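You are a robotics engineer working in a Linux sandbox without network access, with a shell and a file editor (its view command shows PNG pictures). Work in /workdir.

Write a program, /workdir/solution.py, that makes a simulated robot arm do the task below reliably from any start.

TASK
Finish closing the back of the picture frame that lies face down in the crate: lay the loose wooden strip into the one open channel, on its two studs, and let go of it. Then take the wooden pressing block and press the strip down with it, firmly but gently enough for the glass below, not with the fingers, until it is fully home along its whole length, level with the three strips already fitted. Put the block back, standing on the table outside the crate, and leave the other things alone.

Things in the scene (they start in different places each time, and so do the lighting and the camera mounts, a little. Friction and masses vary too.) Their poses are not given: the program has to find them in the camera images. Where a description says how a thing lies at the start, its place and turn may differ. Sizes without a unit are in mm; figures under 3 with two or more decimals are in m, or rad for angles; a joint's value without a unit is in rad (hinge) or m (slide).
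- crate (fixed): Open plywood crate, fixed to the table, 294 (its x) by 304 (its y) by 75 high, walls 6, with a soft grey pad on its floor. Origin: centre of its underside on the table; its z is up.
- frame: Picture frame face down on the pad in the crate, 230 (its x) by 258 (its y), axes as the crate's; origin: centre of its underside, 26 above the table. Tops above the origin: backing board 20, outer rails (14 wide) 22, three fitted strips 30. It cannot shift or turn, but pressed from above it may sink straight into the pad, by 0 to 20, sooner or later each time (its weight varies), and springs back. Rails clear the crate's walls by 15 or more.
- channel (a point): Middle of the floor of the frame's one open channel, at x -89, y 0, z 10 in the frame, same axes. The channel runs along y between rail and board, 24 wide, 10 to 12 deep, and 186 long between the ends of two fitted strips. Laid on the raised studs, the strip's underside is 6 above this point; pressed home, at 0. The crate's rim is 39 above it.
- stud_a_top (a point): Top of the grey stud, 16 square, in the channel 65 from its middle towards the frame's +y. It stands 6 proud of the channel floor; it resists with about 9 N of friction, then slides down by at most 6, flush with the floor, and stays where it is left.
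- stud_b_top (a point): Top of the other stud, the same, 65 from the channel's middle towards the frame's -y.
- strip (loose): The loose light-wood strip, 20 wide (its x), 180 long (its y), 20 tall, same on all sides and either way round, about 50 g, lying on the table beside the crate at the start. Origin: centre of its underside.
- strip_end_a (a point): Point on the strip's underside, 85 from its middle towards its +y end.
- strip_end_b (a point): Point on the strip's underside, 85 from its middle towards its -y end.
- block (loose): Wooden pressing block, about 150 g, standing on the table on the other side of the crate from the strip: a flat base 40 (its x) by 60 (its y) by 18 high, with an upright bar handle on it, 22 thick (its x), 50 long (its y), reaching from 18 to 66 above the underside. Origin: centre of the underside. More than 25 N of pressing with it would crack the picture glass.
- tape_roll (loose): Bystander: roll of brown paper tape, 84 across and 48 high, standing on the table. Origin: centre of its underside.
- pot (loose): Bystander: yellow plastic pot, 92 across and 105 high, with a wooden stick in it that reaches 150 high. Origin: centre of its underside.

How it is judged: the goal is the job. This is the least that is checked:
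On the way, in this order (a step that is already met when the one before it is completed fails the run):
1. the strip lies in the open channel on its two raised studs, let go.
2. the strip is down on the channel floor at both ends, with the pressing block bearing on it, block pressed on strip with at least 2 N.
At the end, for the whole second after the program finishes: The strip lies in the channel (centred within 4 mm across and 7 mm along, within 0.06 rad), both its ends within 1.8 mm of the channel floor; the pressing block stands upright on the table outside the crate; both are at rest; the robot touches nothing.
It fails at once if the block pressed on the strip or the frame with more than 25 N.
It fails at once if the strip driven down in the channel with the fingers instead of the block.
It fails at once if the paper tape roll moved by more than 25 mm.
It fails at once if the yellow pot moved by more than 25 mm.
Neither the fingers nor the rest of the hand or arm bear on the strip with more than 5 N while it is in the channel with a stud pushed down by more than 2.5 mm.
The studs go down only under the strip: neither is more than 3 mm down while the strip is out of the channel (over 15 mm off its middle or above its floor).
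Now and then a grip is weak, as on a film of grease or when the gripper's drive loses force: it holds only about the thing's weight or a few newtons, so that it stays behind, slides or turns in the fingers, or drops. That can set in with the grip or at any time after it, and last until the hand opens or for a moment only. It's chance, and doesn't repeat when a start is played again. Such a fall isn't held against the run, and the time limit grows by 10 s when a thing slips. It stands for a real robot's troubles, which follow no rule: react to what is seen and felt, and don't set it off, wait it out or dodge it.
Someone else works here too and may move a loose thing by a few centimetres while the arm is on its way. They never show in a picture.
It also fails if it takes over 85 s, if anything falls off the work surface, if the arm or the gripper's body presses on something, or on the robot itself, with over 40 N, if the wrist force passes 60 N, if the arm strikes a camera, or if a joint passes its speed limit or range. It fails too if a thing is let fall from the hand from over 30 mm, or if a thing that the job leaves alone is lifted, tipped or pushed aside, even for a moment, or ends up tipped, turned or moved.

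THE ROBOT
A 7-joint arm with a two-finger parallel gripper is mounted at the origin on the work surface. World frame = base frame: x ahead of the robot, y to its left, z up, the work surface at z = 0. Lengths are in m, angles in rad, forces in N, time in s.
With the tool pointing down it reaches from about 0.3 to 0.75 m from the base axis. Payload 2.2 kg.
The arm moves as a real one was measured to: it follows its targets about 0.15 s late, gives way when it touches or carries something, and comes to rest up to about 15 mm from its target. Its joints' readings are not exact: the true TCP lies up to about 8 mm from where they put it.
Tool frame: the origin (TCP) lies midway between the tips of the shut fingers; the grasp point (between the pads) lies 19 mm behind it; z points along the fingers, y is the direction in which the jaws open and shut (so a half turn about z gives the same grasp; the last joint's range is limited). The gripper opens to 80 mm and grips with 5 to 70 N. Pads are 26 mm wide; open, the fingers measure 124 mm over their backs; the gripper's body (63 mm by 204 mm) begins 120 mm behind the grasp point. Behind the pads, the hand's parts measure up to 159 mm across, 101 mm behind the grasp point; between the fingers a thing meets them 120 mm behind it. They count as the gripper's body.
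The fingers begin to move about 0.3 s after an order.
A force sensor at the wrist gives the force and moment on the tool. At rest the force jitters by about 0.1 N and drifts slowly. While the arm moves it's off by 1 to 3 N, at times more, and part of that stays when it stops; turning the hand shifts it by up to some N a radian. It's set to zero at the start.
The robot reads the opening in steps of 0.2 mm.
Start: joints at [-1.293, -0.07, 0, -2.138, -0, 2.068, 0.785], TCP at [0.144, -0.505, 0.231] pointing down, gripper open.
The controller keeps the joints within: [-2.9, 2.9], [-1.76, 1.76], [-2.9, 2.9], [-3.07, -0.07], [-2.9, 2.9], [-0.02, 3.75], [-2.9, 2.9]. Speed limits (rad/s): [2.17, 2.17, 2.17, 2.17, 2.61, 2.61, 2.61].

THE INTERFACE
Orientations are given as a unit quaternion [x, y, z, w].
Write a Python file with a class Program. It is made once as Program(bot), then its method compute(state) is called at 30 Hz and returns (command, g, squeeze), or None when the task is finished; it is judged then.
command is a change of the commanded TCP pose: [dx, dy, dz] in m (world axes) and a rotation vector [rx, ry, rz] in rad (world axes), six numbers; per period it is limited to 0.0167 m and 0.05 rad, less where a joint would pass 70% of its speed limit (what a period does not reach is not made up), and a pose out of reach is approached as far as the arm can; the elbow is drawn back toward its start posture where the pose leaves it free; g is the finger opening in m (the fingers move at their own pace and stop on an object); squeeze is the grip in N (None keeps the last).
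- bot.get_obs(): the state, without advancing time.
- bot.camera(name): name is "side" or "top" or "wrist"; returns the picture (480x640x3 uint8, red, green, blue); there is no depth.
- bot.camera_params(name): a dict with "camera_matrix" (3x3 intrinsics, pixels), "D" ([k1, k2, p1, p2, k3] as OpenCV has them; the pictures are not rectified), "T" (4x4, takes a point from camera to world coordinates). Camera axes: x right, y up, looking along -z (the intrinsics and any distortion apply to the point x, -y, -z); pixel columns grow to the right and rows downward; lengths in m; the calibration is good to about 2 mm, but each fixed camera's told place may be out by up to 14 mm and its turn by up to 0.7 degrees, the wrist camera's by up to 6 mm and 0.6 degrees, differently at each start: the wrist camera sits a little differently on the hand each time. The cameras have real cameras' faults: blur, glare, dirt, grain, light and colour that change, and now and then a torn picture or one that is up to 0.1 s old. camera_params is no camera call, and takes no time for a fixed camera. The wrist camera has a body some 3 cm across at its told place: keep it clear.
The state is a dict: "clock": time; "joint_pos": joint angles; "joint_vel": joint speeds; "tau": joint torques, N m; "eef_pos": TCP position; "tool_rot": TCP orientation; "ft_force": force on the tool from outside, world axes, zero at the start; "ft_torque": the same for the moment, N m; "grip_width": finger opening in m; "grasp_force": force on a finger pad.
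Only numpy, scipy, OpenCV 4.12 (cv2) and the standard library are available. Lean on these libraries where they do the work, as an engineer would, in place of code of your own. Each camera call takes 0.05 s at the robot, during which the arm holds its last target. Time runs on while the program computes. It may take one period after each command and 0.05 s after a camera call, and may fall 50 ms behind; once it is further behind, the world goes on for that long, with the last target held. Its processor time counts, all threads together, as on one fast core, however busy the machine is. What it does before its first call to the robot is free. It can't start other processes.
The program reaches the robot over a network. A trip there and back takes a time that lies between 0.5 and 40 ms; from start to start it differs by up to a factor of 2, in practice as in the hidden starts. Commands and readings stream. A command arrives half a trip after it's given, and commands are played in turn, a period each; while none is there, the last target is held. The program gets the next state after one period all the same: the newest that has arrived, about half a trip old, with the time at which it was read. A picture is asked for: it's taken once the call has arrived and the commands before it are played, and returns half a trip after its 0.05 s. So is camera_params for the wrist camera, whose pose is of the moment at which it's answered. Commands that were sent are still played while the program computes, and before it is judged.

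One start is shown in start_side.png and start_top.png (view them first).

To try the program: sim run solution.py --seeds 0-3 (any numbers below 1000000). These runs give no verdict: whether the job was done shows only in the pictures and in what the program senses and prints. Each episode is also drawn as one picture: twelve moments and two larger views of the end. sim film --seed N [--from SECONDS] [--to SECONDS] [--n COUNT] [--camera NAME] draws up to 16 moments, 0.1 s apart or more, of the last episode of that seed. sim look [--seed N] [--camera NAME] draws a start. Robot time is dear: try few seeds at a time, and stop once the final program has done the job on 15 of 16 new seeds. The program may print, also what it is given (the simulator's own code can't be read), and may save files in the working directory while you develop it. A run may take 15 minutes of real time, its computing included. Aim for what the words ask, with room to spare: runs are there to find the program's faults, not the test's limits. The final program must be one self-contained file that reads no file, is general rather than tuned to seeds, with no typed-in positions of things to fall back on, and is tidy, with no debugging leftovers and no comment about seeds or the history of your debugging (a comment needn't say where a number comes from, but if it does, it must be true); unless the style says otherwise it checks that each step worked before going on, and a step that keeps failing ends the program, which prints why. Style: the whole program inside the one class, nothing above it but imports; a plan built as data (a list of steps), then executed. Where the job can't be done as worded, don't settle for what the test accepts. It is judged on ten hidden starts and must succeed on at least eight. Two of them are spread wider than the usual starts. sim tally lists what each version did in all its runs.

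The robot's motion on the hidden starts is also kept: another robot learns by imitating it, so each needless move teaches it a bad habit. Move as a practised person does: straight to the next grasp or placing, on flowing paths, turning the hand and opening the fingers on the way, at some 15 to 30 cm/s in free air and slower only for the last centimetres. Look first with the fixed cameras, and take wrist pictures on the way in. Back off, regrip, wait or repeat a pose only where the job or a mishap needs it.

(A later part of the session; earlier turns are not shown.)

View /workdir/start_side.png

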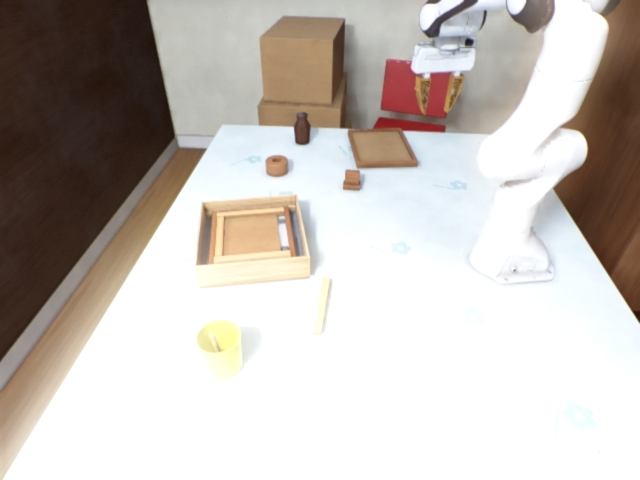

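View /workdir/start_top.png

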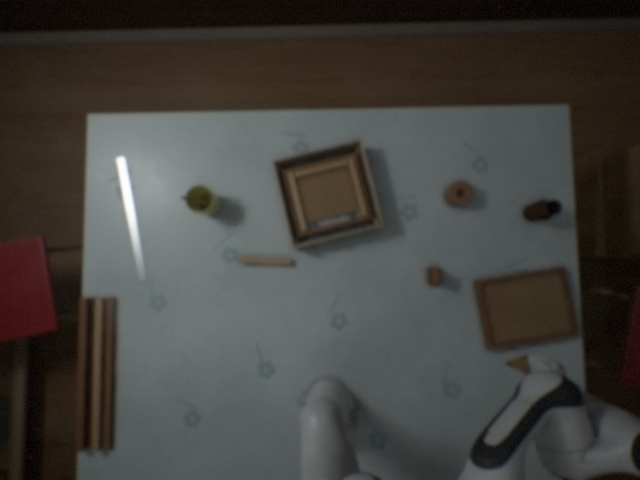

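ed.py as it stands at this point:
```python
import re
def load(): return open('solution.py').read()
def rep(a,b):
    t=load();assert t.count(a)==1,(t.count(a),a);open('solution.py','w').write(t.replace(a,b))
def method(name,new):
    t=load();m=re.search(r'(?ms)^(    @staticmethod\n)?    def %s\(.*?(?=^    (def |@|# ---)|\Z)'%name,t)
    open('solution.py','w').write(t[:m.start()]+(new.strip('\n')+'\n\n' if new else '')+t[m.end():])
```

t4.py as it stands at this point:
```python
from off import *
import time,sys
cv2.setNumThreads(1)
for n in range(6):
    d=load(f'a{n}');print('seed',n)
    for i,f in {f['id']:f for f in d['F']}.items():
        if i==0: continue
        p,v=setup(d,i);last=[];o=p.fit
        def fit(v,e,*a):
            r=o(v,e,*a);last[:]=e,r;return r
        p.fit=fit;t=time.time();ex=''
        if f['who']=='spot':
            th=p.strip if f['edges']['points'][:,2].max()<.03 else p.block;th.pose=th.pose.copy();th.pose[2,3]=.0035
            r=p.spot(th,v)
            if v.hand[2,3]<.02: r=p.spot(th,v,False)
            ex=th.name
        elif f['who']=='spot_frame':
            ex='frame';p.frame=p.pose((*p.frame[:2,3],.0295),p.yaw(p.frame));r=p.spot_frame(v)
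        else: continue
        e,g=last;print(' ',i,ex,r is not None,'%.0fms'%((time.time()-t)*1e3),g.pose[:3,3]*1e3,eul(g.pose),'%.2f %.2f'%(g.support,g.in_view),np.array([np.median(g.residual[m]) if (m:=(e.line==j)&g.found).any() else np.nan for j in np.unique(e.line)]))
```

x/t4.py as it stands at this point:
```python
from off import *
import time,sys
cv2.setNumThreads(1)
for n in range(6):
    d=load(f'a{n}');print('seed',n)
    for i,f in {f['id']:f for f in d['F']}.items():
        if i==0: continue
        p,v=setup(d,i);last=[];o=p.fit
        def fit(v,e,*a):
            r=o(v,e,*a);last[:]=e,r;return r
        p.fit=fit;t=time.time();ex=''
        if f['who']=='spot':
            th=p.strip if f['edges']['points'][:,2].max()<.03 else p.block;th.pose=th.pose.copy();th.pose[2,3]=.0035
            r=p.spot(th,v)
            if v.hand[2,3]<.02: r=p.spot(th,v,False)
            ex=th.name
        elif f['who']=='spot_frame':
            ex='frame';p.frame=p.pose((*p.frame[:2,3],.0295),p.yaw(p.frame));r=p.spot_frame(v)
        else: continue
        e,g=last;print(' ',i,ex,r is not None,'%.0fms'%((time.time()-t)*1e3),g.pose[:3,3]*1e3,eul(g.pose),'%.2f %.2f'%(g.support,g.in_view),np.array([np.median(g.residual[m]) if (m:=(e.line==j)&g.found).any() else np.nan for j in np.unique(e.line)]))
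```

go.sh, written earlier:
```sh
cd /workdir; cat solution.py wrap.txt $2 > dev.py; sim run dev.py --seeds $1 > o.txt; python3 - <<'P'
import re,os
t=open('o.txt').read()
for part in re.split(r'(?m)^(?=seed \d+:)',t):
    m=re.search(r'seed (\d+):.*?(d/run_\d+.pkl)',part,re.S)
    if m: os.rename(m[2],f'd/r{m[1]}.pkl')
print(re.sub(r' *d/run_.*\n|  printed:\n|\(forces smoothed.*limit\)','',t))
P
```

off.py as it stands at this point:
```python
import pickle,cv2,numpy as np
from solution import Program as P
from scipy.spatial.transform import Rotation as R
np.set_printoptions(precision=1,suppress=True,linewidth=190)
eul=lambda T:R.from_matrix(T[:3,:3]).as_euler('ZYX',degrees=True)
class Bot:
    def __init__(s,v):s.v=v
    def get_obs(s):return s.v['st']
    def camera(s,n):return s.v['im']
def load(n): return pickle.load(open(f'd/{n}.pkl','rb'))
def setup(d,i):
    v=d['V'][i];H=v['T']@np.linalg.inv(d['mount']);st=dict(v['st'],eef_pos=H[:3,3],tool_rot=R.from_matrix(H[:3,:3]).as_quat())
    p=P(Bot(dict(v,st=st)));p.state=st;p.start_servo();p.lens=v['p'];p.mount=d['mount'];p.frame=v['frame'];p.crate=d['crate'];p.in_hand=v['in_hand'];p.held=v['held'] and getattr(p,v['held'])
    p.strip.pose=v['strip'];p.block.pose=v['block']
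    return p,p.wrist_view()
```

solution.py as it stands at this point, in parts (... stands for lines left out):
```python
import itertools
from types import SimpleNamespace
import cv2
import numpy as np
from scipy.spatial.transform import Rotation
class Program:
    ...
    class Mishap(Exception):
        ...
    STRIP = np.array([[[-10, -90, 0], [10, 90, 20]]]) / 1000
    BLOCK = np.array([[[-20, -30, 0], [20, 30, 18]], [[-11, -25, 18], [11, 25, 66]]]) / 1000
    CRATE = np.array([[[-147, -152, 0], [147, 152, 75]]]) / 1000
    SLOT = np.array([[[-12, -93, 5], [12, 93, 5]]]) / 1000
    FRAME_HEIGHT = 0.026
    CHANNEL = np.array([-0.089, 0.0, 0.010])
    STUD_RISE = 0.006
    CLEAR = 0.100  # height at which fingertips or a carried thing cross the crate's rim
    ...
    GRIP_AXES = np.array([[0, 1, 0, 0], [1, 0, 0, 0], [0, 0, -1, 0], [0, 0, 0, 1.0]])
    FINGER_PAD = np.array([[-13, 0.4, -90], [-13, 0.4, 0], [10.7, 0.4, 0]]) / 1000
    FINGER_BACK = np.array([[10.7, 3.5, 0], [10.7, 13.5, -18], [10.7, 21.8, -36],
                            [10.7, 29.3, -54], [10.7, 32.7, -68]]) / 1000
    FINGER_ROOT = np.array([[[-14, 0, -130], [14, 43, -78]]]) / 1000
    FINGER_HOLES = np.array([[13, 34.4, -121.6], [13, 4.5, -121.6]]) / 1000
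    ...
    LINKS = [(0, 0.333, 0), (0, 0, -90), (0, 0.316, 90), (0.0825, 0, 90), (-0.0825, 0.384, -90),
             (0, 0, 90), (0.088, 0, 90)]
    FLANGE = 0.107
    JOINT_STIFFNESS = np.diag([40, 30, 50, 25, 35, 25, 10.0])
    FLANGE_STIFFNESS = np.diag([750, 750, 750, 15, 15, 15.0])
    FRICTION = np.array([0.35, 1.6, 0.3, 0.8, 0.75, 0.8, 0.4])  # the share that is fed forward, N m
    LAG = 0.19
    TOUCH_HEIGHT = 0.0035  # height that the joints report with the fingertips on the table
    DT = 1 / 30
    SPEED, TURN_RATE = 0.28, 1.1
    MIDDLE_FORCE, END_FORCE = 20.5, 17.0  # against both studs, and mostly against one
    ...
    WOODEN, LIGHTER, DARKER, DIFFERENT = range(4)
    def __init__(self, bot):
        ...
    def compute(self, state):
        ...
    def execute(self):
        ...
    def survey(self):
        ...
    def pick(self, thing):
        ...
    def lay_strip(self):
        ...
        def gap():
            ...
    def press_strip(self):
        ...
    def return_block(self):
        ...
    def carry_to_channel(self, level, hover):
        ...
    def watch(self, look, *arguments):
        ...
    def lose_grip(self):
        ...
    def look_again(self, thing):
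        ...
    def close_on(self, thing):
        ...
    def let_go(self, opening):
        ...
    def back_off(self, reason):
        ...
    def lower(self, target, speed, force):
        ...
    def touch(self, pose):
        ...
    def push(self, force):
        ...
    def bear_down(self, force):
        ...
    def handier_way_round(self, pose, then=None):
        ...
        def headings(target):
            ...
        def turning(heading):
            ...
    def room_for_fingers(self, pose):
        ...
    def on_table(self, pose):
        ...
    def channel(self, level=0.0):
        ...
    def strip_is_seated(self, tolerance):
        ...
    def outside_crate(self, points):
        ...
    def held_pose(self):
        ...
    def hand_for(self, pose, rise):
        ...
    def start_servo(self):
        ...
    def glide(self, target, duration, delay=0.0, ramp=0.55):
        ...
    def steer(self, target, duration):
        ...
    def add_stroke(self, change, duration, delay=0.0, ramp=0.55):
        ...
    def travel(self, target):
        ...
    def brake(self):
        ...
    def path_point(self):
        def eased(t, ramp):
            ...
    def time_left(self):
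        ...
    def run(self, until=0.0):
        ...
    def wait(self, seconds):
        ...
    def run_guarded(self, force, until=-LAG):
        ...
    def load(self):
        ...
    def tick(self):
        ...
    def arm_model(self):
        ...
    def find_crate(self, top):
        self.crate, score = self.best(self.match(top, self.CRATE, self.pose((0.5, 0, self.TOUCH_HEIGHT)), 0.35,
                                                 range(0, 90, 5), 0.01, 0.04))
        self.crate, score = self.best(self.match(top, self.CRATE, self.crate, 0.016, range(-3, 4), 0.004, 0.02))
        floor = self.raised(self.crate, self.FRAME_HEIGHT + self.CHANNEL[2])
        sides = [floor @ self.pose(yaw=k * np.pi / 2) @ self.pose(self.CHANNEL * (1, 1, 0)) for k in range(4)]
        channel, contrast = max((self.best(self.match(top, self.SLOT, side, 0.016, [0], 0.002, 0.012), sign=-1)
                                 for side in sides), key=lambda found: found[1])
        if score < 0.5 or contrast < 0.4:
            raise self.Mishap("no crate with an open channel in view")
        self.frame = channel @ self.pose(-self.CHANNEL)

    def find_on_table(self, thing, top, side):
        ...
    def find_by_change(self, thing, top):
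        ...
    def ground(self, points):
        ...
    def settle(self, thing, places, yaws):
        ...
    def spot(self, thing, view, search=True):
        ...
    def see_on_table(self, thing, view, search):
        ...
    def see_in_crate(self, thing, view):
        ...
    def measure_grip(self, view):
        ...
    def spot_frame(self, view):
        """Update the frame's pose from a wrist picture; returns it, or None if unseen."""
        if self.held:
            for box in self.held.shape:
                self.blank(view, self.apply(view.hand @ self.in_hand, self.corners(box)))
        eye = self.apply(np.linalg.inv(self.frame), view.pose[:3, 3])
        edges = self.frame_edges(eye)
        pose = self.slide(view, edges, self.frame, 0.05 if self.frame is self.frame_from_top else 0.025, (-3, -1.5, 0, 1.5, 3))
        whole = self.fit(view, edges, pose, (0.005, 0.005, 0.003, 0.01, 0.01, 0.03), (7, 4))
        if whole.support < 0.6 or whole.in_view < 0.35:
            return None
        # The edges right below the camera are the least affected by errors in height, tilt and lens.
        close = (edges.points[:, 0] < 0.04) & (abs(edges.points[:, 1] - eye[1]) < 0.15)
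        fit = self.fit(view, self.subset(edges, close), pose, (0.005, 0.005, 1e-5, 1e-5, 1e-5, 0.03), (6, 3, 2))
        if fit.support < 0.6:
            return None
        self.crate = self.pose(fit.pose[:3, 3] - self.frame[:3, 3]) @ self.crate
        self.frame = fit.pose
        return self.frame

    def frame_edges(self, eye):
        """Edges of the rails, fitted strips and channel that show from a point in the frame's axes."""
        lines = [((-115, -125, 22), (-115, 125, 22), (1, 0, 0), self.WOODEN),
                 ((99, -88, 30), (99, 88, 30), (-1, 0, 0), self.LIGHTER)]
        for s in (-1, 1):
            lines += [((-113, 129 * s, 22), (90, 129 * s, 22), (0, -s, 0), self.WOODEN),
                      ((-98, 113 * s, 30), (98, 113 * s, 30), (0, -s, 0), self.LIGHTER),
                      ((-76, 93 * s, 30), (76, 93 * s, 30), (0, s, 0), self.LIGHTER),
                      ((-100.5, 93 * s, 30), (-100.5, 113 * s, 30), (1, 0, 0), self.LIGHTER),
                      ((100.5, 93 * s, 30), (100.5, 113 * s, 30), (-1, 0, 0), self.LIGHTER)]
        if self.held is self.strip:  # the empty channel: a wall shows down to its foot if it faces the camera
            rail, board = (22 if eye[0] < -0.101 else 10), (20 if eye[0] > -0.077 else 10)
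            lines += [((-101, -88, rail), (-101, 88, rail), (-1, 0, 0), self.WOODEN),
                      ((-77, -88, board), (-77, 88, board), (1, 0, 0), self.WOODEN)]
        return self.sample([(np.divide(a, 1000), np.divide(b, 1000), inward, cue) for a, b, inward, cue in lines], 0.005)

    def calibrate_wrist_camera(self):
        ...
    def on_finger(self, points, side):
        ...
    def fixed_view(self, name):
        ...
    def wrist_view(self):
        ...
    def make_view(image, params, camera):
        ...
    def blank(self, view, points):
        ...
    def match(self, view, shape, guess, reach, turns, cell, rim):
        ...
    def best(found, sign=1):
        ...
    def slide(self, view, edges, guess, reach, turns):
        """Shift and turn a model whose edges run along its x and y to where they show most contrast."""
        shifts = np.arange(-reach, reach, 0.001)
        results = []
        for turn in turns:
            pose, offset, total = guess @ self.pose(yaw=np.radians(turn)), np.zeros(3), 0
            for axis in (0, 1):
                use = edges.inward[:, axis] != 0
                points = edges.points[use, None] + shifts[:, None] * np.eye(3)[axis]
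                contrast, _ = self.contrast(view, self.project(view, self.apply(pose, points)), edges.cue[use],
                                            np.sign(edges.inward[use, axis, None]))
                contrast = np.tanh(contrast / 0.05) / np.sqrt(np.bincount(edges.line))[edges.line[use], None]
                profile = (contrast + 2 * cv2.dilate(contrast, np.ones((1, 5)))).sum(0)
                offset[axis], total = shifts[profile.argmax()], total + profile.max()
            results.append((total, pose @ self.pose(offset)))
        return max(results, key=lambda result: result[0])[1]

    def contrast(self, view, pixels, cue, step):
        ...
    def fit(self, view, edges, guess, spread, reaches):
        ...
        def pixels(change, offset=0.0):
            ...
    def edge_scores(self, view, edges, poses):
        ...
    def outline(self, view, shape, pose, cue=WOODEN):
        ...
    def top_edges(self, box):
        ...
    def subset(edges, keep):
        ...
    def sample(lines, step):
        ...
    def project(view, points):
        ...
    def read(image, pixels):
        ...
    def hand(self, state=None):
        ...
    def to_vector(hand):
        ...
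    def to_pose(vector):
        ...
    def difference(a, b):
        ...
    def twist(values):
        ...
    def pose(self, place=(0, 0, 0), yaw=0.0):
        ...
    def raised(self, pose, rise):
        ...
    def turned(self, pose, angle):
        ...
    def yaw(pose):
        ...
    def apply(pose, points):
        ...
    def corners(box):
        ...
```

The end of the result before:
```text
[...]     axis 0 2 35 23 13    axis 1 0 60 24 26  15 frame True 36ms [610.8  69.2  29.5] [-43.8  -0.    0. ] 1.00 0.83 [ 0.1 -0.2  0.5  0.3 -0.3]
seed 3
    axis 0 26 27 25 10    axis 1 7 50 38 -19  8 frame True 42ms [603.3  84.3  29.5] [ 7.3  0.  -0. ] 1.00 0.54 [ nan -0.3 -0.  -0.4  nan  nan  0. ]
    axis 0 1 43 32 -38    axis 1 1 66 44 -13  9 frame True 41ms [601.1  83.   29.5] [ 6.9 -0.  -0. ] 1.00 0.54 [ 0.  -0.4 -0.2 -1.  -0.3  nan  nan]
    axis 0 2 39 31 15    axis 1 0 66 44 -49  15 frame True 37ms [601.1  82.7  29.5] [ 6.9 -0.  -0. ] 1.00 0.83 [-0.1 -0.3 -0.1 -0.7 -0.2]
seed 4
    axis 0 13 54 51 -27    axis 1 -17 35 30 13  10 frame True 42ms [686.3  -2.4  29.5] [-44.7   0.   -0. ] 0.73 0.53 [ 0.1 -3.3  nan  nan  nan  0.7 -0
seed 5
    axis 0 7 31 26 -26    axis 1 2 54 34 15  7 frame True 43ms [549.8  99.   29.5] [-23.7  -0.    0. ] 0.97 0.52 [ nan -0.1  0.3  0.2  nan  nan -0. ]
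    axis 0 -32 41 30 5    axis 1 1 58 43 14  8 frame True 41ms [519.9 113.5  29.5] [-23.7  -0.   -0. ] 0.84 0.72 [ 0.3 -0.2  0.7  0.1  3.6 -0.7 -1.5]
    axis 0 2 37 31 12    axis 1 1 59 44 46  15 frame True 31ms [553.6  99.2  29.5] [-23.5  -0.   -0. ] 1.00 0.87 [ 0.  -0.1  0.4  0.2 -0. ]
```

```bash
cd /workdir; python3 - <<'E'
from ed import *
rep("(contrast + 2 * cv2.dilate(contrast, np.ones((1, 5)))).sum(0)","sum(cv2.dilate(contrast, np.ones((1, slack))) for slack in (1, 5, 9)).sum(0)")
rep('''    def frame_edges(self, eye):
        """Edges of the rails, fitted strips and channel that show from a point in the frame's axes."""
''','''    def frame_edges(self, eye, with_rim=False):
        """Edges of the rails, fitted strips and channel that show from a point in the frame's axes."""
''')
rep('''        return self.sample([(np.divide''','''        if with_rim:  # known less exactly, but it could otherwise be taken for the rail
            rim = 1000 * self.apply(np.linalg.inv(self.frame), self.crate[:3, 3])[0] - 147
            lines += [((rim, -145, 75), (rim, 145, 75), (1, 0, 0), self.WOODEN),
                      ((rim + 6, -145, 75), (rim + 6, 145, 75), (-1, 0, 0), self.LIGHTER)]
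        return self.sample([(np.divide''')
rep('''        pose = self.slide(view, edges, self.frame, 0.05 if self.frame is self.frame_from_top else 0.025, (-3, -1.5, 0, 1.5, 3))
''','''        reach = 0.05 if self.frame is self.frame_from_top else 0.025
        pose = self.slide(view, self.frame_edges(eye, with_rim=True), self.frame, reach, (-2, 0, 2))
''')
rep('''        self.frame = channel @ self.pose(-self.CHANNEL)
''','''        self.frame = channel @ self.pose(-self.CHANNEL)
        self.crate[:3, :3] = self.frame[:3, :3]
''')
t=load().replace("                offset[axis], total =","                if turn == 0: print('    axis',axis,round(shifts[profile.argmax()]*1e3),round(profile.max()),round(profile[abs(shifts-shifts[profile.argmax()])>.008].max()),round(1e3*shifts[(profile*(abs(shifts-shifts[profile.argmax()])>.008)).argmax()]),end='')\n                offset[axis], total =").replace("else 0.025","else 0.05")
open('x/solution.py','w').write(t)
t=open('off.py').read().replace("p.crate=d['crate'];","p.crate=p.pose((v['frame']-d['V'][3]['frame'])[:3,3])@d['crate'] if 'crate' not in v else v['crate'];");open('off.py','w').write(t)
t=open('wrap.txt').read().replace("frame=s.frame,strip","crate=s.crate,laid=s.laid,pressed=s.pressed,frame=s.frame,strip");open('wrap.txt','w').write(t)
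E
cp off.py t4.py x/; OMP_NUM_THREADS=1 python3 x/t4.py | grep -E 'seed|frame' | cut -c1-150; bash go.sh 1-6
```

```text
seed 0
    axis 0 0 75 66 10    axis 1 -3 54 31 -30  9 frame True 43ms [561.5  78.1  29.5] [-51.2   0.    0. ] 0.87 0.78 [ 0.1  1.3  nan -0.3  0.4  0.1 -0.7 
    axis 0 1 65 40 -37    axis 1 0 58 33 37  10 frame True 39ms [560.2  78.1  29.5] [-51.3  -0.    0. ] 1.00 0.64 [ 0.2 -0.2  0.7  0.4 -0.3  0.3  nan]
    axis 0 1 56 36 10    axis 1 0 59 34 24  16 frame True 31ms [559.8  78.1  29.5] [-51.4  -0.    0. ] 1.00 0.82 [ 0.1 -0.2  0.5  0.3 -0.4]
seed 1
    axis 0 4 60 43 17    axis 1 -31 82 30 -18  8 frame True 37ms [687.1 -76.9  29.5] [44.7  0.  -0. ] 0.85 0.91 [-0.3 -0.7  0.5 -0.   0.1 -0.   2.6]
    axis 0 1 50 48 13    axis 1 1 63 37 -23  9 frame True 39ms [685.  -76.5  29.5] [44.7  0.  -0. ] 0.98 0.55 [ 0.1 -1.1  0.2 -0.3 -0.4  nan  nan]
    axis 0 1 52 51 12    axis 1 -1 65 37 -27  16 frame True 38ms [685.  -76.4  29.5] [44.7  0.  -0. ] 1.00 0.83 [ 0.1 -0.5  0.4 -0.  -0.2]
seed 2
    axis 0 -3 76 55 5    axis 1 -6 57 27 2  8 frame True 38ms [612.7  69.4  29.5] [-43.7   0.    0. ] 0.83 0.68 [ 0.  -1.9 -1.   nan -0.3  0.3  0.  -0
    axis 0 0 63 38 -38    axis 1 0 58 36 44  9 frame True 40ms [611.   69.7  29.5] [-43.8  -0.    0. ] 1.00 0.65 [ 0.3 -0.4  0.5  0.2 -0.   0.6  nan]
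    axis 0 2 58 30 12    axis 1 -1 60 27 7  15 frame True 36ms [610.8  69.2  29.5] [-43.8  -0.    0. ] 1.00 0.83 [ 0.1 -0.2  0.5  0.3 -0.3]
seed 3
    axis 0 14 39 33 24    axis 1 7 50 39 -19  8 frame True 39ms [603.4  84.3  29.5] [ 7.3  0.  -0. ] 0.98 0.54 [ nan -0.3 -0.  -0.4  nan  nan -0.1]
    axis 0 2 50 50 12    axis 1 1 66 46 -24  9 frame True 40ms [601.1  83.   29.5] [ 6.9 -0.  -0. ] 1.00 0.54 [-0.  -0.4 -0.2 -1.  -0.3  nan  nan]
    axis 0 13 50 48 3    axis 1 0 66 44 -25  15 frame True 34ms [612.9  84.1  29.5] [ 6.8  0.  -0. ] 0.87 0.83 [-1.5 -0.3 -0.1 -0.9  1.7]
seed 4
    axis 0 14 73 65 23    axis 1 -17 35 32 13  10 frame True 38ms [686.3  -2.4  29.5] [-44.7   0.   -0. ] 0.73 0.53 [ 0.1 -3.3  nan  nan  nan  0.7 -0.
seed 5
    axis 0 6 45 31 14    axis 1 2 54 34 15  7 frame True 37ms [549.5  99.1  29.5] [-23.7  -0.    0. ] 0.97 0.52 [ nan -0.1  0.3  0.2  nan  nan  0. ]
    axis 0 8 48 44 -32    axis 1 1 58 43 14  8 frame True 37ms [553.5  98.8  29.5] [-23.6  -0.    0. ] 1.00 0.55 [-0.1 -0.3  0.4  0.1  0.2  nan  nan]
    axis 0 5 53 45 13    axis 1 1 59 45 46  15 frame True 30ms [553.6  99.2  29.5] [-23.5  -0.   -0. ] 1.00 0.87 [-0.  -0.1  0.4  0.2 -0. ]
seed 1: ran (35.83 s, 1.11 s of it while the program computed)
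  peaks : {'wrist_N': 18.61, 'joint_speed': 0.37}
    6.1 s, lay the strip: the strip slipped out of the fingers
    12.8 lower True [-0.1 -0.4  6.8] [179.9  -0.1   0. ] z 46.3
    13.9 seated False [  0.7  88.7   0.4   2.  -90.9  13.6]
    13.9 s, lay the strip: the strip does not lie in the channel
    15.2 seated True [  0.5  89.4   0.1   0.5 -90.6   0.1]
    24.2 lower True [ 0.8  1.  27. ] [-180.     0.1   -0.1] z 66.5
    29.0 pressed net 5.36 max load 20.2
    32.7 lower True [145.4 375.6 -35.9] [179.2   0.    0. ] z 3.6
    Done: the strip is home and the block is back on the table.
seed 2: ran (30.71 s, 1.03 s of it while the program computed)
  peaks : {'wrist_N': 17.63, 'joint_speed': 0.42}; upsets: ['strip was moved 19 mm at 2.0 s']
    10.8 lower True [0.5 0.2 6.8] [-0.1 -0.1  0. ] z 46.3
    11.8 seated False [ -1.4 -90.    7.7   0.3  89.8   1. ]
    11.8 s, lay the strip: the strip does not lie in the channel
    13.1 seated True [ -0.8 -89.3   0.    0.   90.7   0.1]
    20.8 lower True [ 0.6  0.2 26.7] [ 0.1 -0.1 -0. ] z 66.2
    24.6 pressed net 5.90 max load 20.1
    27.6 lower True [-211.2    5.1  -36. ] [-23.6   0.1   0.1] z 3.5
    Done: the strip is home and the block is back on the table.
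seed 3: ran (44.29 s, 2.48 s of it while the program computed)
  peaks : {'wrist_N': 17.37, 'joint_speed': 0.27}; upsets: ['strip was moved 25 mm at 1.7 s']
    11.0 lower True [ 0.4 -0.1  6.5] [-179.9    0.     0. ] z 46.0
    12.0 seated False [  8.7  88.2   3.8   5.2 -91.7   4.1]
    12.0 s, lay the strip: the strip does not lie in the channel
    14.0 seated False [-10.3  90.7   5.6 -10.3 -89.3   6.1]
    19.5 lower True [ 0.1 -0.1 11.6] [180.    0.1   0. ] z 51.1
    22.0 s, lay the strip: the strip slipped out of the fingers
    23.4 seated False [ -8.1  87.8   6.2  -6.9 -92.2   5.9]
    27.0 s, pick the strip: the fingers missed the strip
    28.2 seated False [-11.1  87.6   5.5 -10.1 -92.4   6.1]
    33.7 lower True [-0.1  0.5 11.4] [-179.9    0.     0. ] z 50.9
    38.5 seated False [  6.2  88.5   3.8   6.2 -91.5   4. ]
    38.5 s, lay the strip: the strip does not lie in the channel
    40.5 seated False [-10.3  87.7   5.5  -9.6 -92.3   6.1]
    42.8 s, lay the strip: the strip slipped out of the fingers
    Giving up: 'lay the strip' keeps failing.
seed 4: ran (32.6 s, 0.85 s of it while the program computed)
  peaks : {'wrist_N': 18.19, 'joint_speed': 0.61}
    9.2 lower True [0.2 0.  7.4] [-0.1  0.  -0. ] z 46.9
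    10.2 seated False [ -0.3 -87.3   4.4  -4.7  92.4  15. ]
    10.2 s, lay the strip: the strip does not lie in the channel
    11.6 seated True [ -0.5 -89.8   0.2   0.3  90.2  -0.1]
    21.2 lower True [-0.   0.3 27. ] [-0.   0.1 -0. ] z 66.5
    25.8 pressed net 5.77 max load 20.1
    29.5 lower True [-343.2   30.   -36. ] [-84.4   0.1  -0. ] z 3.5
    Done: the strip is home and the block is back on the table.
seed 5: ran (33.32 s, 0.68 s of it while the program computed)
  peaks : {'wrist_N': 18.59, 'joint_speed': 0.58}
    11.5 lower True [0.5 0.5 6.1] [-0.  -0.  -0.1] z 45.6
    12.6 seated True [ -0.1 -87.3   5.    0.3  92.6  -0.1]
    21.8 lower True [ 0.7  0.1 26.5] [-0.  -0.   0.1] z 66.0
    26.2 pressed net 6.05 max load 20.2
    30.2 lower True [ 167.6 -431.3  -36.1] [75.9 -0.2 -0.1] z 3.4
    Done: the strip is home and the block is back on the table.
seed 6: ran (32.64 s, 1.96 s of it while the program computed)
  peaks : {'wrist_N': 8.84, 'joint_speed': 0.62}
    10.8 lower False [-0.2  0.6  4.8] [-0.   0.1  0.1] z 44.3
    11.8 seated False [ -1.4 -89.5   0.8  -2.2  90.3  10.4]
    11.8 s, lay the strip: the strip does not lie in the channel
    13.2 seated False [ -2.8 -87.3  10.5  -0.9  92.4   0. ]
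    16.8 s, pick the strip: the fingers missed the strip
    18.0 seated False [ -5.6 -98.3  13.9  -6.6  81.6   7.1]
    21.7 s, pick the strip: the fingers missed the strip
    22.8 seated False [  2.6 -88.2   4.1   3.3  91.8   3.9]
    26.4 s, pick the strip: the fingers missed the strip
    27.6 seated False [  2.7 -89.6   3.9   4.1  90.4   4. ]
    31.2 s, pick the strip: the fingers missed the strip
    Giving up: 'pick the strip' keeps failing.
seed 1 drawn, picture: /workdir/pics/film_38_1.png
seed 2 drawn, picture: /workdir/pics/film_38_2.png
seed 3 drawn, picture: /workdir/pics/film_38_3.png
seed 4 drawn, picture: /workdir/pics/film_38_4.png
seed 5 drawn, picture: /workdir/pics/film_38_5.png
seed 6 drawn, picture: /workdir/pics/film_38_6.png
6 run
```

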